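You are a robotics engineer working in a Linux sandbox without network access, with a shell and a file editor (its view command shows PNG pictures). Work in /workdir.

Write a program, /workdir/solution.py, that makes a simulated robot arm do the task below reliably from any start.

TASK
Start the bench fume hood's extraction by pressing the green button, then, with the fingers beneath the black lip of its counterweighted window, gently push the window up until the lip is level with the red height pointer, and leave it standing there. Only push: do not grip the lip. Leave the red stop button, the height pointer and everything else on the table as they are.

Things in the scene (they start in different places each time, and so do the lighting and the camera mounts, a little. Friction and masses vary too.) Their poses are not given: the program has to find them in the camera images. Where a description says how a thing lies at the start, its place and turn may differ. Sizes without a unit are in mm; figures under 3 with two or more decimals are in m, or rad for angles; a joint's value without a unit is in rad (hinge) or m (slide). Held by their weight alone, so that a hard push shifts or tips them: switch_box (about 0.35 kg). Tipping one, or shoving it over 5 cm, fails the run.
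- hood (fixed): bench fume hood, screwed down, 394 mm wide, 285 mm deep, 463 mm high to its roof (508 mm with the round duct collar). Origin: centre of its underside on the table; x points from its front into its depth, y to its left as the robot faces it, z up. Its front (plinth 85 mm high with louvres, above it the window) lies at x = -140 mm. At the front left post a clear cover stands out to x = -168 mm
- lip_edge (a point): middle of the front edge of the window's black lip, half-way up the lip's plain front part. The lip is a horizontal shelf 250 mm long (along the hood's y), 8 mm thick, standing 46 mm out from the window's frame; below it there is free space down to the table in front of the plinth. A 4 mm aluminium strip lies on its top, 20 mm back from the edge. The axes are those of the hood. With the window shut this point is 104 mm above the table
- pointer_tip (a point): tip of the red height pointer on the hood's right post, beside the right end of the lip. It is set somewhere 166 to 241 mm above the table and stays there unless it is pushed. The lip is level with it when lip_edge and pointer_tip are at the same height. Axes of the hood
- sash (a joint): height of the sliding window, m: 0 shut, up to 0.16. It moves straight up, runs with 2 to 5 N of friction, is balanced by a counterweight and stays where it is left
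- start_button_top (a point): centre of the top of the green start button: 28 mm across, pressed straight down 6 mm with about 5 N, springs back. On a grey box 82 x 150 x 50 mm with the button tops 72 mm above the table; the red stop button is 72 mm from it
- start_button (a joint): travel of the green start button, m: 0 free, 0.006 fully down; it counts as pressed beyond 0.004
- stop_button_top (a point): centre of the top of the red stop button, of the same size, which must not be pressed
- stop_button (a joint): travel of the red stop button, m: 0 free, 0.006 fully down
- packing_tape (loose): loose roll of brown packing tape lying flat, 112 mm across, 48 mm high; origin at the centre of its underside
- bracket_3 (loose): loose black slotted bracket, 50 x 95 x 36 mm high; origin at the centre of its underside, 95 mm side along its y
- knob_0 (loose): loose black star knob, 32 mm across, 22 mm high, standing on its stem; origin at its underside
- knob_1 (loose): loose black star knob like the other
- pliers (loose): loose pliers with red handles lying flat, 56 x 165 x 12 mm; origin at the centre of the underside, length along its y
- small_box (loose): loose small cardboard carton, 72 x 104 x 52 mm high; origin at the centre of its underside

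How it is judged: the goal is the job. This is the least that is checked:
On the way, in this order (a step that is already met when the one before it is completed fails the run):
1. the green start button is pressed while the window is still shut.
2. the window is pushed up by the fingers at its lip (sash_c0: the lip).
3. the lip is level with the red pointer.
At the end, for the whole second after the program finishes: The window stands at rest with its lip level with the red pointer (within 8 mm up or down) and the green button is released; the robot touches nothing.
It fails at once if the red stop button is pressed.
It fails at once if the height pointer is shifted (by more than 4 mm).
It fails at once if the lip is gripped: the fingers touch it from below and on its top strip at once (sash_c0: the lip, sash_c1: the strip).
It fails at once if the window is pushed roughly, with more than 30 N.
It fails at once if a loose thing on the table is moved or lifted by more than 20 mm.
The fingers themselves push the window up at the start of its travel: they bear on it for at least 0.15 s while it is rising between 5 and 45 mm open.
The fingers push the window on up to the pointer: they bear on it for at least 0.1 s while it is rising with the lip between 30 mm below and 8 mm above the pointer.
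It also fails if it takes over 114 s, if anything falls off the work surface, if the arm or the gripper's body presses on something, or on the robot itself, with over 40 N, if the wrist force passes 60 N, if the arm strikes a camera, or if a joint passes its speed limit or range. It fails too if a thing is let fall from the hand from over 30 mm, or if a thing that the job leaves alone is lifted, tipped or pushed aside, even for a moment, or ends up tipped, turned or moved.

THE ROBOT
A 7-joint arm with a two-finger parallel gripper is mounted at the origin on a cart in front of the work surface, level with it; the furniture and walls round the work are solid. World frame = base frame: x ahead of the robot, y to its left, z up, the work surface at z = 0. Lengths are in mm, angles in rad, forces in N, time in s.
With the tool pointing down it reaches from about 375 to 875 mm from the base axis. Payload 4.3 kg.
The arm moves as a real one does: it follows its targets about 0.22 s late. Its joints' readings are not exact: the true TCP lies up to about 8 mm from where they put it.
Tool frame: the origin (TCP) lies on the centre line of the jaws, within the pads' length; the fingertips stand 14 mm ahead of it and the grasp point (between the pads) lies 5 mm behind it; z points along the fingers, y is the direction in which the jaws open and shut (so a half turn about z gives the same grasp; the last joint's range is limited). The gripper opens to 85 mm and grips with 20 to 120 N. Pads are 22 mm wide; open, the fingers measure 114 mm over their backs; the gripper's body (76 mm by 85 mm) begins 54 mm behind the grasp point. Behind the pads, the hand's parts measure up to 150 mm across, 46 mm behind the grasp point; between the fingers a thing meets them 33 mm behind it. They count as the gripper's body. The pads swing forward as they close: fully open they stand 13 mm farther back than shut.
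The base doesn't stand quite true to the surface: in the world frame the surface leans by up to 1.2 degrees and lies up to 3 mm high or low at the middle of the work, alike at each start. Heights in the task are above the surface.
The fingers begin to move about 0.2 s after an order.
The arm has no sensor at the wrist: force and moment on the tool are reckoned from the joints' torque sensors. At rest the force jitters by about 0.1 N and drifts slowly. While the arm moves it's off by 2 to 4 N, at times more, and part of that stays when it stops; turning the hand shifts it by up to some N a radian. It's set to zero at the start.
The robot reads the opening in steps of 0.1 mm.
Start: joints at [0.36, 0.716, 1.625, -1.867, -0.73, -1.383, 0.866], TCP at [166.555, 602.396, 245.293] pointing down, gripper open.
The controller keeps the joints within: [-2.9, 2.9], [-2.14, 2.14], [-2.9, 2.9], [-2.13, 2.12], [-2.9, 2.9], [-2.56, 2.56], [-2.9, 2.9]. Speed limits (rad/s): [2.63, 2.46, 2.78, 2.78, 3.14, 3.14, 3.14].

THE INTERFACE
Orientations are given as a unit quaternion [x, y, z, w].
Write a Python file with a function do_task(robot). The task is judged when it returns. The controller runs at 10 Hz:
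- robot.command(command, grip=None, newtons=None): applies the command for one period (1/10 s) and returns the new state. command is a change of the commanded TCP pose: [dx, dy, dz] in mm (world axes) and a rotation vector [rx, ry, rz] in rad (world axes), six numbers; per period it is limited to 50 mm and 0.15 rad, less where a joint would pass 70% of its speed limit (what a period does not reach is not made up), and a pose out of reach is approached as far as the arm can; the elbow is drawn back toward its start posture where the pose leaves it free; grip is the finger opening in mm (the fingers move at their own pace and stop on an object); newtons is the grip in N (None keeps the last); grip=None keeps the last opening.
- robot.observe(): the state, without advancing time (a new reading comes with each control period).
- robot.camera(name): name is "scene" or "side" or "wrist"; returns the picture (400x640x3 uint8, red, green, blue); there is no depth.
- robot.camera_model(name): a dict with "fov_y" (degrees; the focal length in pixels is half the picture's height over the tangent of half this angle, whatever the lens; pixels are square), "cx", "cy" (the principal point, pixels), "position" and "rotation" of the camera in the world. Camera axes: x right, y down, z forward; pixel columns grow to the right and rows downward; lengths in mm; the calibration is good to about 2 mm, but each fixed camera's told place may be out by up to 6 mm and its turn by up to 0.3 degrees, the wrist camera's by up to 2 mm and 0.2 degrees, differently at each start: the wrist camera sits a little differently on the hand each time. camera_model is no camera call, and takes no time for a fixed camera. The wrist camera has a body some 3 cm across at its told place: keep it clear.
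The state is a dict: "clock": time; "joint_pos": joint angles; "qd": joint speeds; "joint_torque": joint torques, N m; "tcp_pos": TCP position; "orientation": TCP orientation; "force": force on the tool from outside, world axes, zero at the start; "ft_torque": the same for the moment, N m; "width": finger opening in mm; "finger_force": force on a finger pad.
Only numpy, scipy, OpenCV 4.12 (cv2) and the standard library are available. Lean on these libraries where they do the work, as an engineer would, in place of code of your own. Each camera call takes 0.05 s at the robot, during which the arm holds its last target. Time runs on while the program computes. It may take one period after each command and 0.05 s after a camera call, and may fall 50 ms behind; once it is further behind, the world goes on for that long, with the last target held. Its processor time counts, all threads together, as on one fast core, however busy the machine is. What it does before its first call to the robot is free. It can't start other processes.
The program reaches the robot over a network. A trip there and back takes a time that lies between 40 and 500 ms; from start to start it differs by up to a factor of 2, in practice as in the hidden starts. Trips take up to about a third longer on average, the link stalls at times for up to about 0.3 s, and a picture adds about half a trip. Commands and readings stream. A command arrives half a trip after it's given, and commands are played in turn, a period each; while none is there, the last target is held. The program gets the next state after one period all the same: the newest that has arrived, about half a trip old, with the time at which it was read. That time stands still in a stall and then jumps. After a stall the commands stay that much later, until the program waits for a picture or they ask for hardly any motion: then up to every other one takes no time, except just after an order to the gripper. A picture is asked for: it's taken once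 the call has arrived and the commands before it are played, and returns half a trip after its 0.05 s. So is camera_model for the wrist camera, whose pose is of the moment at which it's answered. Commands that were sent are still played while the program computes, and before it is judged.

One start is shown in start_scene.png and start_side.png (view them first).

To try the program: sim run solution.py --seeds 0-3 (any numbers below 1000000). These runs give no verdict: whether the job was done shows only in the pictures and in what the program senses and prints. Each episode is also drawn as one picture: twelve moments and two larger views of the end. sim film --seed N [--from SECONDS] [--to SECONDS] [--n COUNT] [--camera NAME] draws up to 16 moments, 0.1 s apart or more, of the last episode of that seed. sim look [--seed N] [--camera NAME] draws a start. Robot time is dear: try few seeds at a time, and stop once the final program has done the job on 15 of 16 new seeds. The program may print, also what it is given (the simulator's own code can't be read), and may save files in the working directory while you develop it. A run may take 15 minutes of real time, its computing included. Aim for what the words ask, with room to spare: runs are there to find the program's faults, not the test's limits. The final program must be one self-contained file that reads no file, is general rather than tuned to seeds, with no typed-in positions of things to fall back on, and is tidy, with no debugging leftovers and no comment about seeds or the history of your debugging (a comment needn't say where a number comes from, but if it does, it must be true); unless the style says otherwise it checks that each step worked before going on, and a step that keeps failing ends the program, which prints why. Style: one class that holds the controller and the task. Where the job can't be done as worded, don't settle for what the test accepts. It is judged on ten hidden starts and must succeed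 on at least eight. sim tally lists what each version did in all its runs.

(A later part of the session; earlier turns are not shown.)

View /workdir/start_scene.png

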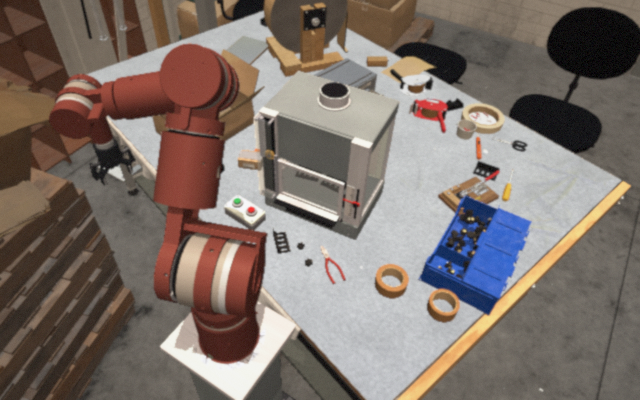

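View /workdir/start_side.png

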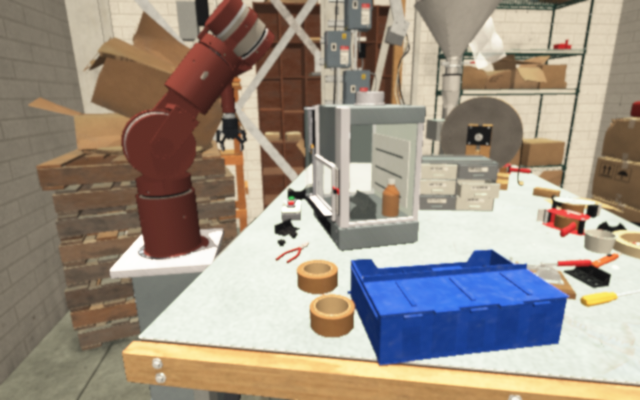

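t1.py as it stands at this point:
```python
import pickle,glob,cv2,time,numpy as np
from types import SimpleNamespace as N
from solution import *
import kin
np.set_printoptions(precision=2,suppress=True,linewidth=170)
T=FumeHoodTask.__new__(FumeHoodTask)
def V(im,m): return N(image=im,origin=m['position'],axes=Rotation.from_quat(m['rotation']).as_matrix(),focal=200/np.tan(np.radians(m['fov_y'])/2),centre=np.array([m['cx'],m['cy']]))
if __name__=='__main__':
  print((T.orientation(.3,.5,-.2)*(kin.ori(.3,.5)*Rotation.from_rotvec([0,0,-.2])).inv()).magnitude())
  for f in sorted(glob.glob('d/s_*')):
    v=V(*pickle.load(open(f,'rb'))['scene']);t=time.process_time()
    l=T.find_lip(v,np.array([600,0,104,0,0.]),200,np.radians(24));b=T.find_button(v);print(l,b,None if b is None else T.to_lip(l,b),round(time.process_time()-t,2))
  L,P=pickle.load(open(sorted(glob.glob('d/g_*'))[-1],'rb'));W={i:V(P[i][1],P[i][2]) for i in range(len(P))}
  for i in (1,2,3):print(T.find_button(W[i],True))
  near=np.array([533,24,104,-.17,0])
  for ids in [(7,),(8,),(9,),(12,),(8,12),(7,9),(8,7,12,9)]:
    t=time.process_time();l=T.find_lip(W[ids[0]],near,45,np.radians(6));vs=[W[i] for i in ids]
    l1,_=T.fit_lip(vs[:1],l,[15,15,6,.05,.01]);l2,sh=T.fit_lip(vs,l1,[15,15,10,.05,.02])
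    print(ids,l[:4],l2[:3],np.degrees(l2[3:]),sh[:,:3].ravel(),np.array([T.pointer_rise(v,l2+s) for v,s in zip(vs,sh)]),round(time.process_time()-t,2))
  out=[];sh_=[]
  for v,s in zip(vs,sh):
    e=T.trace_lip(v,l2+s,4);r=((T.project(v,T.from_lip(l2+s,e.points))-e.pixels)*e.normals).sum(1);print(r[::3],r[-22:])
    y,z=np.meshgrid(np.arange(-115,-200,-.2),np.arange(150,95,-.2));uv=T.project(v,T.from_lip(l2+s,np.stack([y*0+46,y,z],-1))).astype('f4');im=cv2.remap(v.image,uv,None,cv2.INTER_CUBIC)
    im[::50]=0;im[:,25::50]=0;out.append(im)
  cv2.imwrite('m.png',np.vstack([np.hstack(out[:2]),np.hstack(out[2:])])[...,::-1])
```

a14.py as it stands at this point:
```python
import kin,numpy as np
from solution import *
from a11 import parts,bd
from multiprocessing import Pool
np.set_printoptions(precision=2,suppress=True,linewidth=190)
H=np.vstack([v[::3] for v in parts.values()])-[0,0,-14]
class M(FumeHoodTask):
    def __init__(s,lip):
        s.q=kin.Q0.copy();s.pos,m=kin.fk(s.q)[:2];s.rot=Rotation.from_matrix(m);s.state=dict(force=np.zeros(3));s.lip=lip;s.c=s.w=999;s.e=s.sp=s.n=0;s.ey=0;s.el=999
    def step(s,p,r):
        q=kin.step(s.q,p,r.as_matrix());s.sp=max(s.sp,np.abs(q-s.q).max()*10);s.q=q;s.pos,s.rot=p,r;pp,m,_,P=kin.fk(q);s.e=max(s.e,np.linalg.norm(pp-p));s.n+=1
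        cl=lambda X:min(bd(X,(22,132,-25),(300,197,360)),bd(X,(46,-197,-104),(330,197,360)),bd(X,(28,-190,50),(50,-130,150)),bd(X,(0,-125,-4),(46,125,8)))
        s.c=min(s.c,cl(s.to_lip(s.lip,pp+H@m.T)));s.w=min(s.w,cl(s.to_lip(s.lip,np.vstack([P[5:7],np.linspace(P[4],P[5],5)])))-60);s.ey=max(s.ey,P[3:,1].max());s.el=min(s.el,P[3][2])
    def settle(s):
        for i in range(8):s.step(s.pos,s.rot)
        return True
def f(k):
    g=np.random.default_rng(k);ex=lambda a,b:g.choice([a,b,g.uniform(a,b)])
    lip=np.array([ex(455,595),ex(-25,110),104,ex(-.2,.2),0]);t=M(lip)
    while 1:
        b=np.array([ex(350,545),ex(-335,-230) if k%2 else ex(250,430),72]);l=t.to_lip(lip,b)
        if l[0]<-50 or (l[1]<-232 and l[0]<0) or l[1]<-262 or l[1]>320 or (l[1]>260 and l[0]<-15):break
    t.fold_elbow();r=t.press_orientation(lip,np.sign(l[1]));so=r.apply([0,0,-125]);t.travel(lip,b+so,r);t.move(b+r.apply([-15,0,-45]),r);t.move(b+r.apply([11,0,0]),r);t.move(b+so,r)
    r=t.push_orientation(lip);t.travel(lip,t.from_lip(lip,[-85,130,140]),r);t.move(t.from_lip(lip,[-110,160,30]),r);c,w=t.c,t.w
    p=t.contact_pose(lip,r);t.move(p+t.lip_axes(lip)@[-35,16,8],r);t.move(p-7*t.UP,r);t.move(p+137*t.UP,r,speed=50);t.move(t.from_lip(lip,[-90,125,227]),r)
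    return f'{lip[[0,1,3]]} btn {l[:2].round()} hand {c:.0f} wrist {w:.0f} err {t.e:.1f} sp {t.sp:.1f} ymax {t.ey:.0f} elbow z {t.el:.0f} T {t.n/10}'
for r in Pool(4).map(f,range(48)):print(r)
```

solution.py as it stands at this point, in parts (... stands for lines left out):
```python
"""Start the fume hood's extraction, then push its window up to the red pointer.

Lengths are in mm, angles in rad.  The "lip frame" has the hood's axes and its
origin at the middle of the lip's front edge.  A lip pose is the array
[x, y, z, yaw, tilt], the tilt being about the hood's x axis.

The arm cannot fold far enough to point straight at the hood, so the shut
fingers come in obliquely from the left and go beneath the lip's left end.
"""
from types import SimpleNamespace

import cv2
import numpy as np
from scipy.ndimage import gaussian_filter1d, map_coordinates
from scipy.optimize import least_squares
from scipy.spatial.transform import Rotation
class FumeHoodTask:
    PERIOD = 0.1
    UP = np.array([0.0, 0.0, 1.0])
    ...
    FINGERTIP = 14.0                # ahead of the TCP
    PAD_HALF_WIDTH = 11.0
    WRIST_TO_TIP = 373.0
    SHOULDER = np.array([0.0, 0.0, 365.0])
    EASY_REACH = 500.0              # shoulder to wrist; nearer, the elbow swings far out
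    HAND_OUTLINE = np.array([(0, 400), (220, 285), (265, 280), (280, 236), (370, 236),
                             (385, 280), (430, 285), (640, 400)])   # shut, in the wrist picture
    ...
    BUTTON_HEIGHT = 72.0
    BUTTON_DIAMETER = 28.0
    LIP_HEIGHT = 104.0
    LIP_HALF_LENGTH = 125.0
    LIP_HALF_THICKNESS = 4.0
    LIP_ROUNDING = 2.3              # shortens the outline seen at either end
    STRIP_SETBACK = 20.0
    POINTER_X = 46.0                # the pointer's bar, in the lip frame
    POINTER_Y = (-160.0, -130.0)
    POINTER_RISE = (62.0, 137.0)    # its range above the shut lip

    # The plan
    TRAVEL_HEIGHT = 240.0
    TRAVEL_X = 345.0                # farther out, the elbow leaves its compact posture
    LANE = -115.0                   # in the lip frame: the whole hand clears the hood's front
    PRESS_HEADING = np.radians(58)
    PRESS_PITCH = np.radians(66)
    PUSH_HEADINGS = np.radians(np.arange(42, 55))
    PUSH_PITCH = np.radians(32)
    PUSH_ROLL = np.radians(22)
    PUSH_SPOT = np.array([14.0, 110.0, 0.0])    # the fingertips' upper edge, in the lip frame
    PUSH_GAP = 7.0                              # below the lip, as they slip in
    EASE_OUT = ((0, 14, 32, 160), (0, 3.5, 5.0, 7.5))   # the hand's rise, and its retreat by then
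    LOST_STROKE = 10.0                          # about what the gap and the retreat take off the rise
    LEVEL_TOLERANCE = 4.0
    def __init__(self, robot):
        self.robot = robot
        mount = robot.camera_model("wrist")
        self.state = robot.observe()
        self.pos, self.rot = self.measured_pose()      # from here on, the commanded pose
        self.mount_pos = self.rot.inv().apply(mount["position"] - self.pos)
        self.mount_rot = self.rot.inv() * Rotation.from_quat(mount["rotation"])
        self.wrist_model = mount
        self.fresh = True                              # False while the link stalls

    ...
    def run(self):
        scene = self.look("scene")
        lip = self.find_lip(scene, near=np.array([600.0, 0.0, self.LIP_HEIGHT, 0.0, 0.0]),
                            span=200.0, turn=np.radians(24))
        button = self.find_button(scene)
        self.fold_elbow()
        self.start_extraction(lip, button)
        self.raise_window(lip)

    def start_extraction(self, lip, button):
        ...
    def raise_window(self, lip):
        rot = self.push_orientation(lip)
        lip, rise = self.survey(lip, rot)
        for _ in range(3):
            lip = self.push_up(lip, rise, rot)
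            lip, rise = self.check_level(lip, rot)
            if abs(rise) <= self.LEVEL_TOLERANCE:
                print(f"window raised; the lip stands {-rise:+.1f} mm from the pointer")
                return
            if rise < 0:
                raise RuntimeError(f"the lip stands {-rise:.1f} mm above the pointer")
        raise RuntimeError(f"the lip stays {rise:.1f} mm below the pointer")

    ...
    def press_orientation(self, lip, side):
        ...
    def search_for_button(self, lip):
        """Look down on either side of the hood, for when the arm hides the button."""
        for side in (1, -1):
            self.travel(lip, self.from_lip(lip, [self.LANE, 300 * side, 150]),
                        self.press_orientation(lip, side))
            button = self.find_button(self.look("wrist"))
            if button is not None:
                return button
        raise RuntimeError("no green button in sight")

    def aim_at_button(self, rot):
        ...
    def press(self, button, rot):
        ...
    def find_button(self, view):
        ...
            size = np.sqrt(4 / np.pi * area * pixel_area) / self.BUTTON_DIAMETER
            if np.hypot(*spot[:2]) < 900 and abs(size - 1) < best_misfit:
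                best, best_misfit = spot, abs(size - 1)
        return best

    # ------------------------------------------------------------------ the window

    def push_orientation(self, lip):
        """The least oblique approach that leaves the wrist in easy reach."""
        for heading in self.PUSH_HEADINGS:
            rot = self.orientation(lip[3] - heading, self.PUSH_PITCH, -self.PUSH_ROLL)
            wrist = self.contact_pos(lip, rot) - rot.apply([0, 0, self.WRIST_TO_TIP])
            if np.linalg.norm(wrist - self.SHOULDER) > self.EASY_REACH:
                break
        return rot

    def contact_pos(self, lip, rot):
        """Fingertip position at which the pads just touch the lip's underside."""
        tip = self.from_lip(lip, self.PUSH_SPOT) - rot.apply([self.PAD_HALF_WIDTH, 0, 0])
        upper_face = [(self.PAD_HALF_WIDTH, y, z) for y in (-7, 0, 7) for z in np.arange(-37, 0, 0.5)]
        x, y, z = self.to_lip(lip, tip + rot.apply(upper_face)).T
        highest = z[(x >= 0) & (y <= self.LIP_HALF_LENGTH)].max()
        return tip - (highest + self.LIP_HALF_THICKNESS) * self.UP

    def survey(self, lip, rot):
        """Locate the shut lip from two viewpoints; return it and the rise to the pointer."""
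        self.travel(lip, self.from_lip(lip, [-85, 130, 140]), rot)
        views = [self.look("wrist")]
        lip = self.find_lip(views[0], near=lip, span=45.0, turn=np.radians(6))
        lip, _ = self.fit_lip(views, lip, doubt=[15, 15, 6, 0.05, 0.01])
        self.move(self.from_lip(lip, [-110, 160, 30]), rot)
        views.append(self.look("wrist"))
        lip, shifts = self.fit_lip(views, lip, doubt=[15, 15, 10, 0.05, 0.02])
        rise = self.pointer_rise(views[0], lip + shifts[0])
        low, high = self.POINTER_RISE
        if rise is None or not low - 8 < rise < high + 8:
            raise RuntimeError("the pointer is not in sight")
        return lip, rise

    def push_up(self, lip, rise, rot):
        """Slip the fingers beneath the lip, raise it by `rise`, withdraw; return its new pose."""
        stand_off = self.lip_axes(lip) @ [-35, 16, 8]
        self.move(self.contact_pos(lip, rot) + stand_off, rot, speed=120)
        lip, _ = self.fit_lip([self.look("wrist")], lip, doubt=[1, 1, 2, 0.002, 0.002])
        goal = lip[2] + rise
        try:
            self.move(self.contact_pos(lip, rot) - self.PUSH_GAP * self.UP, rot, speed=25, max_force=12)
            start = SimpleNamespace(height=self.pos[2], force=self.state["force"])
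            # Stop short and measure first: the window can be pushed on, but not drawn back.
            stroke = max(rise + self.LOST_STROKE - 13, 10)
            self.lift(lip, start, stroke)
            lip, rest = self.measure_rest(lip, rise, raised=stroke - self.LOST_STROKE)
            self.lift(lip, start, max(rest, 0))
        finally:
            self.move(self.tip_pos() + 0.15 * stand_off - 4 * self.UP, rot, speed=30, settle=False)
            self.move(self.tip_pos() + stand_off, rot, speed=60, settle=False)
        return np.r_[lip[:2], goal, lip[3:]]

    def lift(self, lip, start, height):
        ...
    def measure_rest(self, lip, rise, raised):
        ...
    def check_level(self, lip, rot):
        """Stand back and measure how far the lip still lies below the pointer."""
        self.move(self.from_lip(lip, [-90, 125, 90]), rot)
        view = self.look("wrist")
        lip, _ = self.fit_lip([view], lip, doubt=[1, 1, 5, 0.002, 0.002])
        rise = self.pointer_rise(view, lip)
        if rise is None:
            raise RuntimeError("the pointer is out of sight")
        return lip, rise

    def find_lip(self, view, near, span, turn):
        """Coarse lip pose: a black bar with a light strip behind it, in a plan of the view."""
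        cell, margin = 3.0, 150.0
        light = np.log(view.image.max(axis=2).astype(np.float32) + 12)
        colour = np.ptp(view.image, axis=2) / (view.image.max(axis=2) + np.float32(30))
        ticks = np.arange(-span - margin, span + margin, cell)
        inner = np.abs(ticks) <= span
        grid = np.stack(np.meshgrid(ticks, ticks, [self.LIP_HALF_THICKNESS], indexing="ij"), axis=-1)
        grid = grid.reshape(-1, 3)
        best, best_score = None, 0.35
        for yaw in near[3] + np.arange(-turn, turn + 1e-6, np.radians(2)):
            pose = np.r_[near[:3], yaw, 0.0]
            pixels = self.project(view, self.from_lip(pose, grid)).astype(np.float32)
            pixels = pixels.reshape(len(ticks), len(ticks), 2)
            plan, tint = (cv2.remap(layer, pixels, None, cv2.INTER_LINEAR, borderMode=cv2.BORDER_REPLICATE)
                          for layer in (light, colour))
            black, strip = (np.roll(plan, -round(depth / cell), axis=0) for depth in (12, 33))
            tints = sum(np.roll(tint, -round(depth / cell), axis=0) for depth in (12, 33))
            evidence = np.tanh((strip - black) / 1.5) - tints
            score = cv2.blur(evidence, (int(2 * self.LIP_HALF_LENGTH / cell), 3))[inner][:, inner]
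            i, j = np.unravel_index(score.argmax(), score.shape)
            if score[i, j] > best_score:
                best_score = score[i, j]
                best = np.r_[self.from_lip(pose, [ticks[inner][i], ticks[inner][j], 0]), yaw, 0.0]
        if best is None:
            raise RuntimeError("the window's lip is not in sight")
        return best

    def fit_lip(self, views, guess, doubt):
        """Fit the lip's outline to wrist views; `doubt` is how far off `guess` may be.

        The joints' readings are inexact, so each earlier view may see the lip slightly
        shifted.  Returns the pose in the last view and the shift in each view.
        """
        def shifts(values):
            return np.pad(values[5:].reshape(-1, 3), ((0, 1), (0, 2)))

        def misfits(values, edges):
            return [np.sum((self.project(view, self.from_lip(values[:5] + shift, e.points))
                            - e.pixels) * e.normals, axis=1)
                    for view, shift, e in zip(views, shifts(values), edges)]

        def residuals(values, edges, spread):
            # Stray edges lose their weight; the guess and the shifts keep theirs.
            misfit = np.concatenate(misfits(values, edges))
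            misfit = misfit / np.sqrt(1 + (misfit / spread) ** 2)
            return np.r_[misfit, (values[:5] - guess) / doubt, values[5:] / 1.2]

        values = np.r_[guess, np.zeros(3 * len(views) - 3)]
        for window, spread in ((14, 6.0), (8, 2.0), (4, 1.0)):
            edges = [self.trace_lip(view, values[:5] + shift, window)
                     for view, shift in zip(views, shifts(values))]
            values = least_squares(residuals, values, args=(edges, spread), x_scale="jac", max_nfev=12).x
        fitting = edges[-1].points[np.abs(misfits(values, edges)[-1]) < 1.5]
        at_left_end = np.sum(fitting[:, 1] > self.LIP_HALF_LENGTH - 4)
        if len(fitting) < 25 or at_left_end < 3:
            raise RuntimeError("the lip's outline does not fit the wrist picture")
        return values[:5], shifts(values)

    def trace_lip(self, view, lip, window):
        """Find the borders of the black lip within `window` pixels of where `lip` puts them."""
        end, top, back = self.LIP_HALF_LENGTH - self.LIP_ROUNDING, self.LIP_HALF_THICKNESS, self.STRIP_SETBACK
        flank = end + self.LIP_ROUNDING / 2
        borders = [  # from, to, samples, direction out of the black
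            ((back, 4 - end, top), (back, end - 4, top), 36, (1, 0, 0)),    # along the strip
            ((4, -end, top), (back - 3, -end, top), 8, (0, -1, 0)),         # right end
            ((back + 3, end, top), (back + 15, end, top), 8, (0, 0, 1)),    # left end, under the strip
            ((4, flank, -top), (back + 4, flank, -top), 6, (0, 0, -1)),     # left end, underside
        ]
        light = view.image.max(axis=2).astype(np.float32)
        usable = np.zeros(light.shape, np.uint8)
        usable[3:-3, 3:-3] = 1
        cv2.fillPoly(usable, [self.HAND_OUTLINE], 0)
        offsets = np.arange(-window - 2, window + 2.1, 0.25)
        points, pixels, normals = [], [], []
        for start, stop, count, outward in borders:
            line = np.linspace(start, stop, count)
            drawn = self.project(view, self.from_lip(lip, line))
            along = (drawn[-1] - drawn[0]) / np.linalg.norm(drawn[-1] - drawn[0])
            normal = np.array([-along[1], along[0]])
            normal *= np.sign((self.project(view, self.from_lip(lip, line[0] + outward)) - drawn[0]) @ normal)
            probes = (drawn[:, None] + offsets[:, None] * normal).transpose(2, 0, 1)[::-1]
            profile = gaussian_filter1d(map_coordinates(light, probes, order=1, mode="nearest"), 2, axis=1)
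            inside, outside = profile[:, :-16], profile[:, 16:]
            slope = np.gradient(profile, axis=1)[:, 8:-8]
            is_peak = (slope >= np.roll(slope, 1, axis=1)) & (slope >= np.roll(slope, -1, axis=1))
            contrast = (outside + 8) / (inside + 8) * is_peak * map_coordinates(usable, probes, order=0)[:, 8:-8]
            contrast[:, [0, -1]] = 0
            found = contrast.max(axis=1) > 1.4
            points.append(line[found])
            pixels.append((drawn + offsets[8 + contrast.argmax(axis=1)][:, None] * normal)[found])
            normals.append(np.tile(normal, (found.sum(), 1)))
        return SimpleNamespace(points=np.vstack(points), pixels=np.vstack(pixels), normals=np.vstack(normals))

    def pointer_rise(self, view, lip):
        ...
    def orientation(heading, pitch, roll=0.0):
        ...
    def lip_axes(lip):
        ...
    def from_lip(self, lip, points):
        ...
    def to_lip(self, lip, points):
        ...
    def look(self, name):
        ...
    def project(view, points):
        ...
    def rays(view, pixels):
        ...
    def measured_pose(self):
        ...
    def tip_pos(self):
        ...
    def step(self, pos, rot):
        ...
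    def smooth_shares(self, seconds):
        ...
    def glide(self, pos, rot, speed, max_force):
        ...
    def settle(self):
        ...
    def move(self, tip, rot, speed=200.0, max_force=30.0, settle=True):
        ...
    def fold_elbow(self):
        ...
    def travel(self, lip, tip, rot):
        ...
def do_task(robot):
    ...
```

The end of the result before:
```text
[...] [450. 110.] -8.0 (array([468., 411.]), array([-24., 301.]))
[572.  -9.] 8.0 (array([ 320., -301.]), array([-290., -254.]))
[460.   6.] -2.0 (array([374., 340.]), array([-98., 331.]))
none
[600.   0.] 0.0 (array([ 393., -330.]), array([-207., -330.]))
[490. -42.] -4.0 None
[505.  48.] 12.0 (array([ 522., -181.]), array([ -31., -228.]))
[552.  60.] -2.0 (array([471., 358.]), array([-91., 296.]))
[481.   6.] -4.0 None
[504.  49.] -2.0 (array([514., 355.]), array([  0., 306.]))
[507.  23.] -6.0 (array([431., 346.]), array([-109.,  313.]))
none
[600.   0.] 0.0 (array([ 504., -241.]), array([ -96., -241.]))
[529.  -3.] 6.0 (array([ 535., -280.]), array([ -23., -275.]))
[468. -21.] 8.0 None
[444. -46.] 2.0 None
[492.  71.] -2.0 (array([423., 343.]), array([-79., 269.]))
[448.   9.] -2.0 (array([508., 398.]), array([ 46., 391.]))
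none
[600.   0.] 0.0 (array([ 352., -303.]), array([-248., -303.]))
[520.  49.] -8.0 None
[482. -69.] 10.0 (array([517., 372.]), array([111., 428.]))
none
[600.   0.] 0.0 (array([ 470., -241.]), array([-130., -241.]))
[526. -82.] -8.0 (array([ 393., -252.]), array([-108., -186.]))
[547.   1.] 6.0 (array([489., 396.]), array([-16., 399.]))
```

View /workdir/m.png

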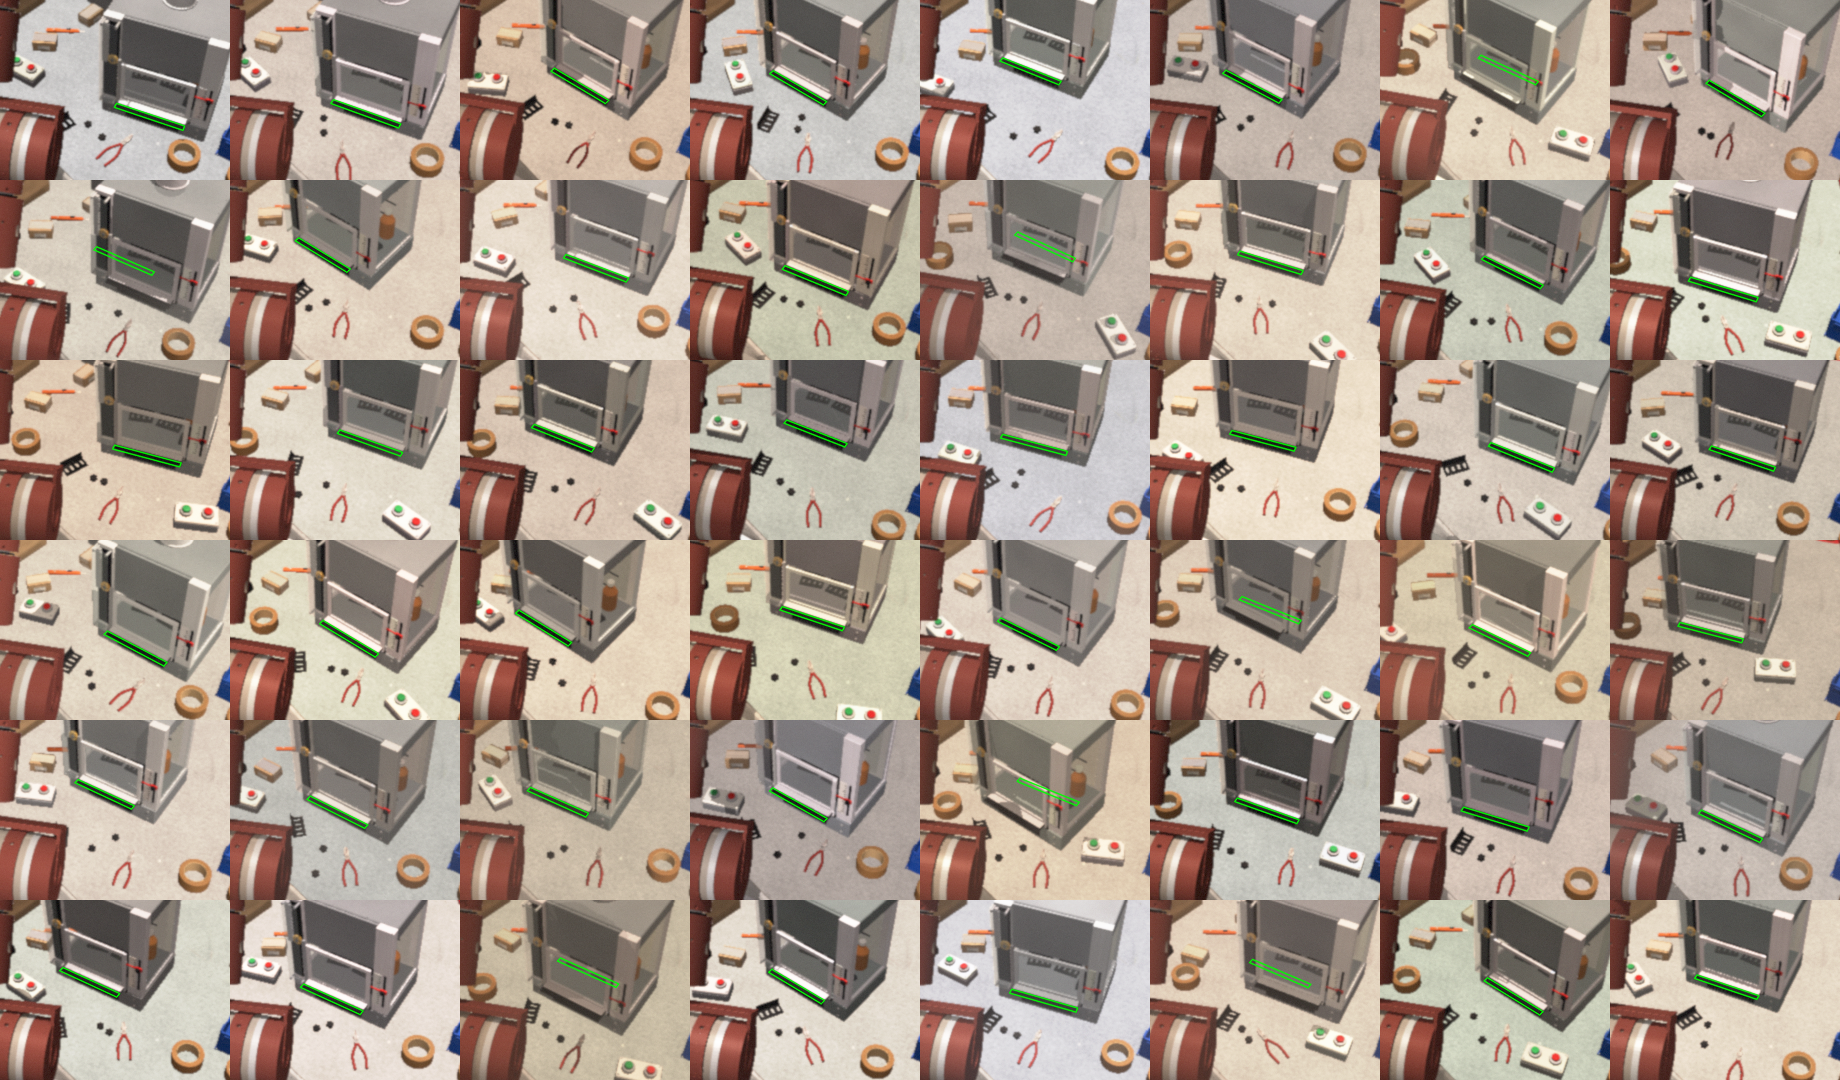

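```bash
cd /workdir; python3 - <<'E'
s=open('solution.py').read()
def rep(a,b,n=1):
    global s
    assert s.count(a)==n,a
    s=s.replace(a,b)
def between(a,b,new):
    global s
    i=s.index(a);j=s.index(b,i);s=s[:i]+new+s[j:]
rep("fingers come in obliquely from the left and go beneath the lip's left end.","fingers come in obliquely and go beneath one end of the lip, the \"near\" end.")
rep("        self.fresh = True    ","        self.mirror = np.ones(3)                       # turns plans for the left end into the near end's\n        self.fresh = True    ")
rep("        rot = self.push_orientation(lip)\n","        rot = self.choose_approach(lip)\n")
between("    def push_orientation","    def survey",'''    def choose_approach(self, lip):
        """Choose the near end, and the least oblique orientation that is in easy reach."""
        for heading in self.PUSH_HEADINGS:
            options = []
            for side in (1, -1):
                rot = self.orientation(lip[3] - side * heading, self.PUSH_PITCH, -side * self.PUSH_ROLL)
                wrist = self.from_lip(lip, self.PUSH_SPOT * [1, side, 1]) - rot.apply([0, 0, self.WRIST_TO_TIP])
                options.append((np.linalg.norm(wrist - self.SHOULDER), side, rot))
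            reach, side, rot = max(options, key=lambda option: option[0])
            if reach > self.EASY_REACH:
                break
        self.mirror = np.array([1, side, 1])
        return rot

    def by_near_end(self, lip, point):
        """World position of a point that is given in the lip frame as if for the left end."""
        return self.from_lip(lip, self.mirror * point)

    def contact_pos(self, lip, rot):
        """Fingertip position at which the pads just touch the lip's underside."""
        tip = self.by_near_end(lip, self.PUSH_SPOT) - rot.apply([self.PAD_HALF_WIDTH, 0, 0])
        upper_face = [(self.PAD_HALF_WIDTH, y, z) for y in (-7, 0, 7) for z in np.arange(-37, 0, 0.5)]
        x, y, z = self.to_lip(lip, tip + rot.apply(upper_face)).T
        highest = z[(x >= 0) & (np.abs(y) <= self.LIP_HALF_LENGTH)].max()
        return tip - (highest + self.LIP_HALF_THICKNESS) * self.UP

''')
for p in ("[-85, 130, 140]","[-110, 160, 30]","[-90, 125, 90]"): rep("self.from_lip(lip, "+p,"self.by_near_end(lip, "+p)
rep("self.lip_axes(lip) @ [-35, 16, 8]","self.by_near_end(lip, [-35, 16, 8]) - lip[:3]")
rep("at_left_end = np.sum(fitting[:, 1] >","at_near_end = np.sum((fitting * self.mirror)[:, 1] >");rep("at_left_end","at_near_end")
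rep("# right end","# far end");rep("# left end,","# near end,",2)
rep("        for start, stop, count, outward in borders:\n            line = np.linspace(start, stop, count)\n","        for start, stop, count, outward in borders:\n            line, outward = self.mirror * np.linspace(start, stop, count), self.mirror * outward\n")
rep("""        \"\"\"Look down on either side of the hood, for when the arm hides the button.\"\"\"
""","""        \"\"\"Look over either half of the table, for when the scene camera misses the button.\"\"\"
""")
rep("""            self.travel(lip, self.from_lip(lip, [self.LANE, 300 * side, 150]),
                        self.press_orientation(lip, side))""","""            self.travel(lip, self.LOOKOUT * [1, side, 1], self.press_orientation(lip, side))""")
rep("    PRESS_HEADING =","    LOOKOUT = np.array([310.0, 440.0, 270.0])   # from here the hand sees the table's left half\n    PRESS_HEADING =")
between("        light = np.log(view.image.max","        ticks =","""        balanced = (view.image * (view.image.mean() / view.image.mean(axis=(0, 1)))).astype(np.float32)
        light = np.log(balanced.max(axis=2) + 12)
        colour = np.ptp(balanced, axis=2) / (balanced.max(axis=2) + 30)
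""")
between("            black, strip = (np.roll","            score = cv2","""            black, strip = (np.roll(plan, -round(depth / cell), axis=0) for depth in (12, 33))
            tints = sum(np.roll(tint, -round(depth / cell), axis=0) for depth in (12, 33))
            evidence = np.tanh((strip - black) / 1.5) - tints
""")
open('solution.py','w').write(s)
E
sed -i 's/^T=FumeHoodTask.__new__(FumeHoodTask)/T=FumeHoodTask.__new__(FumeHoodTask);T.mirror=np.ones(3)/' t1.py
cat > t4.py <<'E'
from t1 import *
from multiprocessing import Pool
def maps(view,near,span,turn,variant):
    cell,margin=3.,150.;im=view.image
    b=(im*(im.mean()/im.mean(axis=(0,1)))).astype('f4');light=np.log(b.max(2)+12);colour=np.ptp(b,axis=2)/(b.max(2)+30)
    ticks=np.arange(-span-margin,span+margin,cell);inner=np.abs(ticks)<=span;grid=np.stack(np.meshgrid(ticks,ticks,[4.],indexing='ij'),-1).reshape(-1,3);C=[]
    for yaw in np.arange(-turn,turn+1e-6,np.radians(2)):
        pose=np.r_[near[:3],yaw,0];W=T.from_lip(pose,grid);px=T.project(view,W).astype('f4').reshape(len(ticks),len(ticks),2)
        plan,tint=(cv2.remap(l,px,None,cv2.INTER_LINEAR,borderMode=cv2.BORDER_REPLICATE) for l in (light,colour));sh=lambda a,d:np.roll(a,-round(d/cell),0)
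        ev=np.tanh((sh(plan,33)-sh(plan,12))/1.5)-sh(tint,12)-sh(tint,33)
        if variant==1: ev=np.tanh((np.minimum(sh(plan,33),sh(plan,-60))-sh(plan,12))/1.5)-.5*(sh(tint,12)+sh(tint,33))
        sc=cv2.blur(ev,(83,3))[inner][:,inner];C.append(np.c_[W.reshape(len(ticks),len(ticks),3)[inner][:,inner].reshape(-1,3)[:,:2],np.full(sc.size,yaw),sc.ravel()])
    C=np.vstack(C);b=C[C[:,3].argmax()];far=(np.abs(C[:,0]-b[0])>60)|(np.abs(C[:,1]-b[1])>220);return b,C[far,3].max()
def f(fn):
    v=V(*pickle.load(open(fn,'rb'))['scene']);return [maps(v,np.array([600,0,104.]),200,np.radians(24),k) for k in (0,1)]
Rs=Pool(4).map(f,sorted(glob.glob('d/s_*'))+sorted(glob.glob('d/old/s_*')))
for k in (0,1):
    print(np.sort([r[k][0][3] for r in Rs])[:8],np.sort([r[k][1] for r in Rs])[-8:],np.sort([r[k][0][3]-r[k][1] for r in Rs])[:8])
print(np.array([r[1][0][:3]-r[0][0][:3] for r in Rs]).__abs__().max(0))
A=np.array([r[1][0] for r in Rs]);print(A.min(0),A.max(0));np.save('lips.npy',A)
E
OMP_NUM_THREADS=1 python3 t4.py
```

```text
[0.29 0.34 0.36 0.37 0.38 0.38 0.39 0.4 ] [0.31 0.31 0.31 0.34 0.35 0.36 0.38 0.4 ] [0.15 0.16 0.19 0.2  0.22 0.22 0.22 0.24]
[0.38 0.41 0.43 0.44 0.44 0.45 0.45 0.46] [0.1  0.1  0.11 0.11 0.12 0.12 0.12 0.15] [0.3  0.39 0.4  0.41 0.41 0.41 0.42 0.42]
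[3.39 6.47 0.03]
[ 423.11 -185.23   -0.21    0.38] [582.94 109.97   0.21   0.71]
```

```bash
cd /workdir; python3 - <<'E'
s=open('solution.py').read()
def rep(a,b,n=1):
    global s
    assert s.count(a)==n,a
    s=s.replace(a,b)
def between(a,b,new):
    global s
    i=s.index(a);j=s.index(b,i);s=s[:i]+new+s[j:]
between("    def find_lip(","        cell, margin",'''    def find_lip(self, view, near, span, turn, light_at):
        """Coarse lip pose: a black bar in a plan of the view, with light at the depths `light_at`.

        The search covers `span` and `turn` either way from the pose `near`.
        """
''')
between("            black, strip = (np.roll","            score = cv2","""            black, *lights = (np.roll(plan, -round(depth / cell), axis=0) for depth in (12, *light_at))
            tints = [np.roll(tint, -round(depth / cell), axis=0) for depth in (12, self.ON_STRIP)]
            evidence = np.tanh((np.min(lights, axis=0) - black) / 1.5) - np.mean(tints, axis=0)
""")
rep("None, 0.35","None, 0.22")
rep("span=200.0, turn=np.radians(24))","span=260.0, turn=np.radians(24), light_at=(self.ON_STRIP, self.ON_TABLE))")
rep("turn=np.radians(6))","turn=np.radians(6), light_at=(self.ON_STRIP,))")
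rep("    POINTER_X =","    ON_STRIP, ON_TABLE = 33.0, -60.0    # depths at which those show, level with the lip\n    POINTER_X =")
open('solution.py','w').write(s)
s=open('a14.py').read()
rep("s.ey=0;","s.ey=0;s.mirror=np.ones(3);s.ey2=0;s.bin=999;")
rep("s.el=min(s.el,P[3][2])","s.el=min(s.el,P[3][2]);s.bin=min(s.bin,bd(pp+H@m.T,(455,-900,0),(900,-425,140)),bd(P[5:7],(455,-900,0),(900,-425,140))-60)")
rep("ex(455,595),ex(-25,110),104,ex(-.2,.2)","ex(425,590),ex(-185,110) if k%3 else g.uniform(-80,60),104,ex(-.21,.21)")
rep("ex(350,545),ex(-335,-230) if k%2 else ex(250,430)","ex(325,560),ex(-350,-200) if g.random()<.5 else ex(250,430)")
rep("t.fold_elbow();","t.fold_elbow()\n    if k%4==0:t.travel(lip,t.LOOKOUT,t.press_orientation(lip,1))\n    ")
between("    r=t.push_orientation","    return f'","""    r=t.choose_approach(lip);t.travel(lip,t.by_near_end(lip,[-85,130,140]),r);t.move(t.by_near_end(lip,[-110,160,30]),r);c,w=t.c,t.w;t.c=999
    p=t.contact_pos(lip,r);t.move(p+t.by_near_end(lip,[-35,16,8])-lip[:3],r);t.move(p-7*t.UP,r);q=t.q;t.move(p+137*t.UP,r,speed=50);t.move(t.by_near_end(lip,[-90,125,227]),r);d=r.apply([0,0,1])
""")
rep("T {t.n/10}'","T {t.n/10} bin {t.bin:.0f} h {np.degrees(lip[3]-np.arctan2(d[1],d[0])):.0f} q {q}'");rep("range(48)","range(72)")
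open('a14.py','w').write(s)
E
OMP_NUM_THREADS=1 python3 a14.py
```

```text
[590.   -74.26  -0.21] btn [-124.  439.] hand 100 wrist 254 err 0.0 sp 1.5 ymax 602 elbow z 612 T 34.0 bin 451 h 42 q [ 0.75  1.03 -0.27 -2.   -1.46 -0.79  2.58]
[ 509.45 -142.47   -0.21] btn [-300.  521.] hand 81 wrist 146 err 0.0 sp 2.1 ymax 620 elbow z 669 T 34.0 bin 72 h -47 q [-1.52  0.9   0.66 -1.97  0.86 -0.69 -2.03]
[ 425.   -185.      0.21] btn [ -1. 473.] hand 42 wrist 106 err 4.5 sp 4.0 ymax 602 elbow z 540 T 35.5 bin 23 h -42 q [-1.77  1.08  1.1  -1.84  0.09 -0.93 -1.48]
[425.    32.18  -0.21] btn [ -49. -248.] hand 47 wrist 133 err 0.0 sp 1.9 ymax 602 elbow z 595 T 35.1 bin 190 h 46 q [ 1.24  1.07 -0.33 -2.   -0.85 -0.82  2.45]
[580.6  110.     0.21] btn [-78. 248.] hand 71 wrist 184 err 0.0 sp 1.6 ymax 602 elbow z 666 T 34.7 bin 157 h -42 q [-1.    0.91  0.66 -1.95  1.04 -0.59 -2.07]
[425.   -32.98  -0.09] btn [ -71. -325.] hand 43 wrist 134 err 0.0 sp 1.6 ymax 602 elbow z 459 T 35.9 bin 95 h 54 q [ 1.48  1.37 -0.72 -2.   -0.26 -0.49  1.98]
[590.   -28.33   0.21] btn [-164.  504.] hand 106 wrist 214 err 0.0 sp 1.9 ymax 602 elbow z 587 T 32.8 bin 76 h -42 q [-1.45  1.09  1.18 -1.94  0.09 -0.56 -1.25]
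[528.14  43.83  -0.21] btn [-117. -428.] hand 99 wrist 181 err 0.0 sp 1.8 ymax 602 elbow z 646 T 36.8 bin 100 h 42 q [ 0.75  0.96  0.11 -1.99 -1.3  -1.14  2.56]
[425.   -90.98   0.21] btn [ -62. -252.] hand 42 wrist 123 err 0.0 sp 2.0 ymax 602 elbow z 601 T 38.5 bin 18 h -42 q [-1.81  1.07  1.22 -2.12  0.05 -0.68 -1.37]
[568.59   4.44  -0.21] btn [-159.  386.] hand 100 wrist 252 err 0.0 sp 1.5 ymax 610 elbow z 653 T 30.0 bin 530 h 42 q [ 0.54  0.94  0.23 -2.02 -1.45 -1.21  2.56]
[ 425.   -185.     -0.15] btn [ 70. 450.] hand 43 wrist 127 err 0.0 sp 1.9 ymax 602 elbow z 670 T 36.5 bin 79 h -42 q [-1.73  0.9   0.72 -2.    0.7  -0.74 -1.98]
[446.21 110.     0.21] btn [-210. -406.] hand 43 wrist 142 err 0.0 sp 1.8 ymax 602 elbow z 536 T 37.2 bin 93 h 54 q [ 1.6   1.21 -0.56 -2.02 -0.72 -0.59  2.32]
[466.39 -53.5   -0.13] btn [-111. -232.] hand 67 wrist 139 err 0.0 sp 1.9 ymax 602 elbow z 497 T 40.6 bin 138 h 54 q [ 1.29  1.28 -0.65 -1.98 -0.57 -0.53  2.18]
[567.69  54.25  -0.21] btn [-278.  141.] hand 100 wrist 307 err 0.0 sp 1.5 ymax 602 elbow z 641 T 29.0 bin 580 h 42 q [ 0.42  0.97  0.5  -1.98 -1.45 -1.45  2.55]
[590.   110.     0.21] btn [-125. -444.] hand 106 wrist 214 err 0.0 sp 2.1 ymax 602 elbow z 539 T 34.9 bin 6 h -42 q [-1.12  0.95  0.87 -1.99  0.85 -0.46 -1.89]
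[539.3  -31.78  -0.19] btn [-132.  261.] hand 100 wrist 234 err 0.0 sp 1.5 ymax 602 elbow z 594 T 28.6 bin 494 h 42 q [ 1.    1.08 -0.4  -2.03 -1.28 -0.69  2.57]
[518.54 110.    -0.21] btn [-21. 296.] hand 64 wrist 126 err 0.0 sp 1.5 ymax 610 elbow z 626 T 33.7 bin 636 h 42 q [ 0.41  1.01  0.72 -2.   -1.4  -1.64  2.62]
[ 425.   -185.     -0.21] btn [ -63. -182.] hand 47 wrist 90 err 0.0 sp 1.5 ymax 602 elbow z 665 T 30.9 bin 84 h -46 q [-1.78  0.91  0.79 -2.03  0.63 -0.71 -1.92]
[425.   -40.68  -0.18] btn [ 44. 486.] hand 101 wrist 117 err 0.0 sp 1.5 ymax 641 elbow z 587 T 33.6 bin 488 h 54 q [ 1.19  1.1  -0.41 -2.06 -0.83 -0.73  2.46]
[ 590.   -104.21    0.21] btn [-165.  497.] hand 106 wrist 211 err 0.0 sp 1.8 ymax 602 elbow z 457 T 32.7 bin 36 h -42 q [-1.57  1.2   1.3  -1.83 -0.15 -0.73 -1.09]
[425.   110.    -0.21] btn [ 197. -277.] hand 39 wrist 85 err 0.0 sp 2.4 ymax 602 elbow z 307 T 46.3 bin 129 h 42 q [ 1.57  1.39 -0.75 -1.71 -0.13 -0.75  1.84]
[590.    19.37   0.21] btn [-103. -339.] hand 106 wrist 214 err 0.0 sp 2.1 ymax 602 elbow z 537 T 32.9 bin 21 h -42 q [-1.4   1.07  1.17 -2.01  0.17 -0.45 -1.29]
[ 590.   -185.     -0.21] btn [-120.  419.] hand 106 wrist 205 err 0.0 sp 2.1 ymax 602 elbow z 631 T 33.4 bin 22 h -42 q [-1.62  1.    0.99 -1.95  0.55 -0.45 -1.6 ]
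[590.   110.    -0.21] btn [  67. -456.] hand 100 wrist 224 err 0.0 sp 1.8 ymax 602 elbow z 605 T 40.7 bin 10 h 42 q [ 0.34  1.06  0.72 -1.85 -1.49 -1.66  2.47]
[479.49   0.46   0.21] btn [168. 403.] hand 42 wrist 82 err 0.0 sp 1.8 ymax 602 elbow z 669 T 40.8 bin 126 h -44 q [-1.3   0.9   0.71 -1.99  0.72 -0.73 -1.98]
[ 451.52 -185.     -0.21] btn [-244.  538.] hand 67 wrist 130 err 0.0 sp 2.0 ymax 602 elbow z 668 T 33.9 bin 63 h -45 q [-1.69  0.91  0.71 -1.99  0.73 -0.72 -1.98]
[ 590.   -185.      0.09] btn [-94. 476.] hand 106 wrist 214 err 0.0 sp 1.7 ymax 602 elbow z 409 T 33.0 bin 0 h -42 q [-1.7   1.26  1.36 -1.8  -0.27 -0.77 -0.99]
[425.   -63.03  -0.21] btn [ -44. -272.] hand 47 wrist 136 err 0.0 sp 1.6 ymax 602 elbow z 507 T 36.5 bin 110 h 54 q [ 1.3   1.26 -0.62 -2.   -0.5  -0.58  2.18]
[425.    40.88  -0.21] btn [-141.  184.] hand 100 wrist 201 err 0.0 sp 1.5 ymax 602 elbow z 649 T 30.9 bin 567 h 44 q [ 1.03  0.95 -0.05 -2.1  -1.1  -1.02  2.64]
[590.   110.     0.21] btn [-324. -248.] hand 106 wrist 214 err 0.0 sp 1.6 ymax 602 elbow z 658 T 32.7 bin 155 h -42 q [-1.06  0.93  0.78 -1.96  0.94 -0.52 -1.97]
[463.91 -67.08   0.21] btn [-191. -232.] hand 43 wrist 140 err 0.0 sp 1.5 ymax 602 elbow z 624 T 31.7 bin 89 h -42 q [-1.65  1.02  1.1  -2.06  0.23 -0.65 -1.52]
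[ 590.   -185.      0.21] btn [-279.  -82.] hand 106 wrist 197 err 0.0 sp 1.5 ymax 602 elbow z 340 T 32.8 bin 0 h -42 q [-1.74  1.62  1.74 -1.75 -0.74 -1.16 -0.67]
[451.44 110.     0.21] btn [ -83. -299.] hand 42 wrist 142 err 0.0 sp 1.8 ymax 602 elbow z 539 T 41.6 bin 134 h 54 q [ 1.58  1.2  -0.55 -2.01 -0.75 -0.6   2.33]
[590.    47.13   0.21] btn [-179.  430.] hand 106 wrist 214 err 0.0 sp 1.9 ymax 602 elbow z 638 T 32.3 bin 111 h -42 q [-1.24  0.98  0.95 -1.95  0.58 -0.51 -1.67]
[ 425.   -113.39   -0.21] btn [ 19. 560.] hand 47 wrist 133 err 0.0 sp 2.4 ymax 643 elbow z 640 T 36.5 bin 119 h -54 q [-1.47  0.87  0.44 -1.99  0.85 -0.89 -2.21]
[480.76 110.    -0.21] btn [ -56. -482.] hand 66 wrist 157 err 0.0 sp 2.0 ymax 602 elbow z 650 T 37.9 bin 100 h 42 q [ 0.65  0.95  0.46 -2.   -1.27 -1.43  2.63]
[590.    45.14   0.21] btn [ 51. 383.] hand 106 wrist 147 err 0.0 sp 2.1 ymax 602 elbow z 637 T 37.4 bin 110 h -42 q [-1.25  0.98  0.96 -1.95  0.57 -0.51 -1.66]
[590.   110.    -0.21] btn [-288.   82.] hand 100 wrist 266 err 0.0 sp 1.5 ymax 602 elbow z 601 T 29.1 bin 636 h 42 q [ 0.32  1.07  0.75 -1.86 -1.51 -1.68  2.47]
[ 425.   -185.     -0.21] btn [-198.  494.] hand 47 wrist 129 err 0.0 sp 2.0 ymax 602 elbow z 671 T 33.7 bin 84 h -46 q [-1.72  0.9   0.69 -2.    0.71 -0.76 -2.  ]
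[425.   -60.98   0.21] btn [  79. -277.] hand 40 wrist 81 err 0.0 sp 2.5 ymax 602 elbow z 500 T 35.3 bin 35 h -42 q [-1.67  0.97  1.03 -2.11  0.33 -0.66 -1.66]
[425.    92.87   0.21] btn [  53. -311.] hand 42 wrist 120 err 0.0 sp 2.0 ymax 602 elbow z 481 T 45.2 bin 129 h 54 q [ 1.74  1.33 -0.69 -2.02 -0.4  -0.49  2.09]
[ 582.43 -147.84    0.21] btn [-88. 426.] hand 106 wrist 198 err 0.0 sp 1.9 ymax 602 elbow z 394 T 32.4 bin 2 h -42 q [-1.63  1.27  1.37 -1.77 -0.26 -0.85 -1.03]
[590.    40.2    0.21] btn [ 44. 350.] hand 106 wrist 150 err 0.0 sp 1.9 ymax 602 elbow z 635 T 35.0 bin 107 h -42 q [-1.26  0.99  0.97 -1.95  0.54 -0.51 -1.63]
[ 590.   -185.      0.21] btn [ 61. 432.] hand 106 wrist 197 err 0.0 sp 1.9 ymax 602 elbow z 389 T 35.6 bin 0 h -42 q [-1.65  1.34  1.43 -1.67 -0.36 -0.97 -0.98]
[ 445.22 -185.      0.21] btn [-121.   10.] hand 43 wrist 31 err 105.6 sp 4.0 ymax 602 elbow z 472 T 41.9 bin 11 h -42 q [-1.7   1.06  1.04 -1.79  0.15 -0.94 -1.52]
[519.57  26.91   0.21] btn [118. 358.] hand 67 wrist 103 err 0.0 sp 1.9 ymax 602 elbow z 668 T 36.4 bin 122 h -42 q [-1.22  0.91  0.7  -1.98  0.83 -0.67 -2.  ]
[ 425.   -185.     -0.21] btn [-169.  409.] hand 47 wrist 128 err 0.0 sp 1.8 ymax 602 elbow z 671 T 33.5 bin 84 h -46 q [-1.72  0.9   0.69 -2.    0.71 -0.76 -2.  ]
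[590.   -47.77  -0.21] btn [-122. -335.] hand 100 wrist 214 err 0.0 sp 1.6 ymax 602 elbow z 592 T 35.5 bin 37 h 42 q [ 0.81  1.05 -0.28 -1.95 -1.36 -0.79  2.52]
[590.    -8.07   0.21] btn [-36. 369.] hand 106 wrist 214 err 0.0 sp 1.9 ymax 602 elbow z 604 T 36.1 bin 83 h -42 q [-1.4   1.06  1.13 -1.95  0.21 -0.53 -1.36]
[484.87 110.     0.05] btn [-152.  148.] hand 100 wrist 199 err 0.0 sp 1.5 ymax 602 elbow z 605 T 27.6 bin 640 h 44 q [ 1.31  1.06 -0.34 -2.04 -1.15 -0.76  2.55]
[554.92 -23.37   0.2 ] btn [-290. -275.] hand 103 wrist 187 err 0.0 sp 1.5 ymax 602 elbow z 600 T 32.6 bin 88 h -42 q [-1.51  1.07  1.19 -2.03  0.13 -0.52 -1.3 ]
[580.5  -44.31  -0.21] btn [-131.  273.] hand 100 wrist 240 err 0.0 sp 1.5 ymax 602 elbow z 635 T 28.8 bin 481 h 42 q [ 0.69  0.98 -0.1  -2.01 -1.45 -0.94  2.57]
[425.   110.     0.21] btn [  36. -478.] hand 42 wrist 141 err 0.0 sp 3.7 ymax 602 elbow z 526 T 46.3 bin 6 h 54 q [ 1.67  1.23 -0.59 -2.02 -0.61 -0.58  2.26]
[426.84 -87.32   0.21] btn [ -3. 473.] hand 42 wrist 124 err 0.0 sp 2.1 ymax 602 elbow z 650 T 34.7 bin 98 h -42 q [-1.61  0.95  0.92 -2.01  0.4  -0.76 -1.74]
[425.   -68.85   0.21] btn [236. 460.] hand 42 wrist 111 err 0.0 sp 2.0 ymax 602 elbow z 662 T 39.0 bin 113 h -42 q [-1.54  0.92  0.82 -2.01  0.52 -0.77 -1.87]
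[ 562.32 -120.58    0.21] btn [111. 530.] hand 106 wrist 187 err 0.0 sp 1.7 ymax 602 elbow z 468 T 37.1 bin 21 h -42 q [-1.64  1.21  1.32 -1.86 -0.18 -0.77 -1.09]
[ 590.   -185.     -0.21] btn [-134.  482.] hand 106 wrist 205 err 0.0 sp 2.2 ymax 602 elbow z 631 T 37.5 bin 22 h -42 q [-1.62  1.    0.99 -1.95  0.55 -0.45 -1.6 ]
[537.89  37.77   0.21] btn [ -59. -384.] hand 84 wrist 173 err 0.0 sp 2.2 ymax 602 elbow z 535 T 33.7 bin 6 h -42 q [-1.3   0.94  0.9  -2.02  0.67 -0.54 -1.82]
[ 590.   -113.29    0.21] btn [-272. -163.] hand 106 wrist 212 err 0.0 sp 1.5 ymax 602 elbow z 366 T 32.4 bin 28 h -42 q [-1.74  1.56  1.68 -1.93 -0.75 -0.97 -0.57]
[ 521.98 -150.5     0.21] btn [-204.  -11.] hand 69 wrist 153 err 0.0 sp 1.5 ymax 602 elbow z 437 T 32.0 bin 5 h -42 q [-1.76  1.27  1.4  -1.89 -0.29 -0.85 -1.02]
[590.   -72.34  -0.21] btn [-165.  478.] hand 100 wrist 269 err 0.0 sp 1.5 ymax 625 elbow z 614 T 34.3 bin 453 h 42 q [ 0.74  1.03 -0.25 -2.   -1.46 -0.8   2.58]
[486.77  12.99  -0.21] btn [-13. 414.] hand 100 wrist 138 err 0.0 sp 1.6 ymax 630 elbow z 633 T 31.9 bin 539 h 42 q [ 0.98  0.99 -0.17 -2.06 -1.21 -0.9   2.6 ]
[590.    45.31  -0.21] btn [-127.  366.] hand 100 wrist 226 err 0.0 sp 1.5 ymax 630 elbow z 624 T 29.7 bin 571 h 42 q [ 0.26  1.01  0.68 -1.99 -1.54 -1.59  2.52]
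[517.41 -52.46   0.  ] btn [  42. -298.] hand 60 wrist 112 err 0.0 sp 1.7 ymax 602 elbow z 572 T 34.3 bin 8 h -46 q [-1.46  0.93  0.84 -2.02  0.69 -0.6  -1.88]
[580.68 110.     0.21] btn [-178.  296.] hand 106 wrist 206 err 0.0 sp 1.7 ymax 602 elbow z 666 T 34.1 bin 157 h -42 q [-1.    0.91  0.66 -1.95  1.04 -0.59 -2.07]
[590.   110.    -0.11] btn [ -73. -465.] hand 100 wrist 223 err 0.0 sp 2.0 ymax 602 elbow z 625 T 37.7 bin 14 h 42 q [ 0.4   1.01  0.62 -1.95 -1.52 -1.54  2.5 ]
[425.   -69.79   0.05] btn [156. 408.] hand 43 wrist 110 err 0.0 sp 1.9 ymax 602 elbow z 671 T 37.7 bin 123 h -50 q [-1.5   0.9   0.7  -2.    0.61 -0.82 -1.98]
[ 590.   -185.     -0.09] btn [-250. -185.] hand 106 wrist 214 err 0.0 sp 1.5 ymax 602 elbow z 564 T 32.0 bin 2 h -42 q [-1.74  1.15  1.27 -1.96 -0.1  -0.5  -1.05]
[590.    13.69   0.05] btn [-113. -208.] hand 105 wrist 153 err 0.0 sp 2.0 ymax 602 elbow z 656 T 35.2 bin 123 h -42 q [-1.27  0.94  0.83 -2.    0.89 -0.49 -1.94]
[520.76  41.09   0.21] btn [-22. 299.] hand 68 wrist 160 err 0.0 sp 1.7 ymax 602 elbow z 668 T 33.9 bin 121 h -44 q [-1.19  0.91  0.71 -1.98  0.81 -0.67 -1.99]
[425.   -89.95   0.2 ] btn [ -43. -257.] hand 42 wrist 121 err 0.0 sp 1.5 ymax 602 elbow z 613 T 32.9 bin 13 h -42 q [-1.79  1.04  1.17 -2.11  0.12 -0.67 -1.44]
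[590.   110.     0.21] btn [-230.  192.] hand 106 wrist 214 err 0.0 sp 1.6 ymax 602 elbow z 662 T 32.1 bin 155 h -42 q [-1.02  0.92  0.72 -1.95  0.99 -0.56 -2.01]
```

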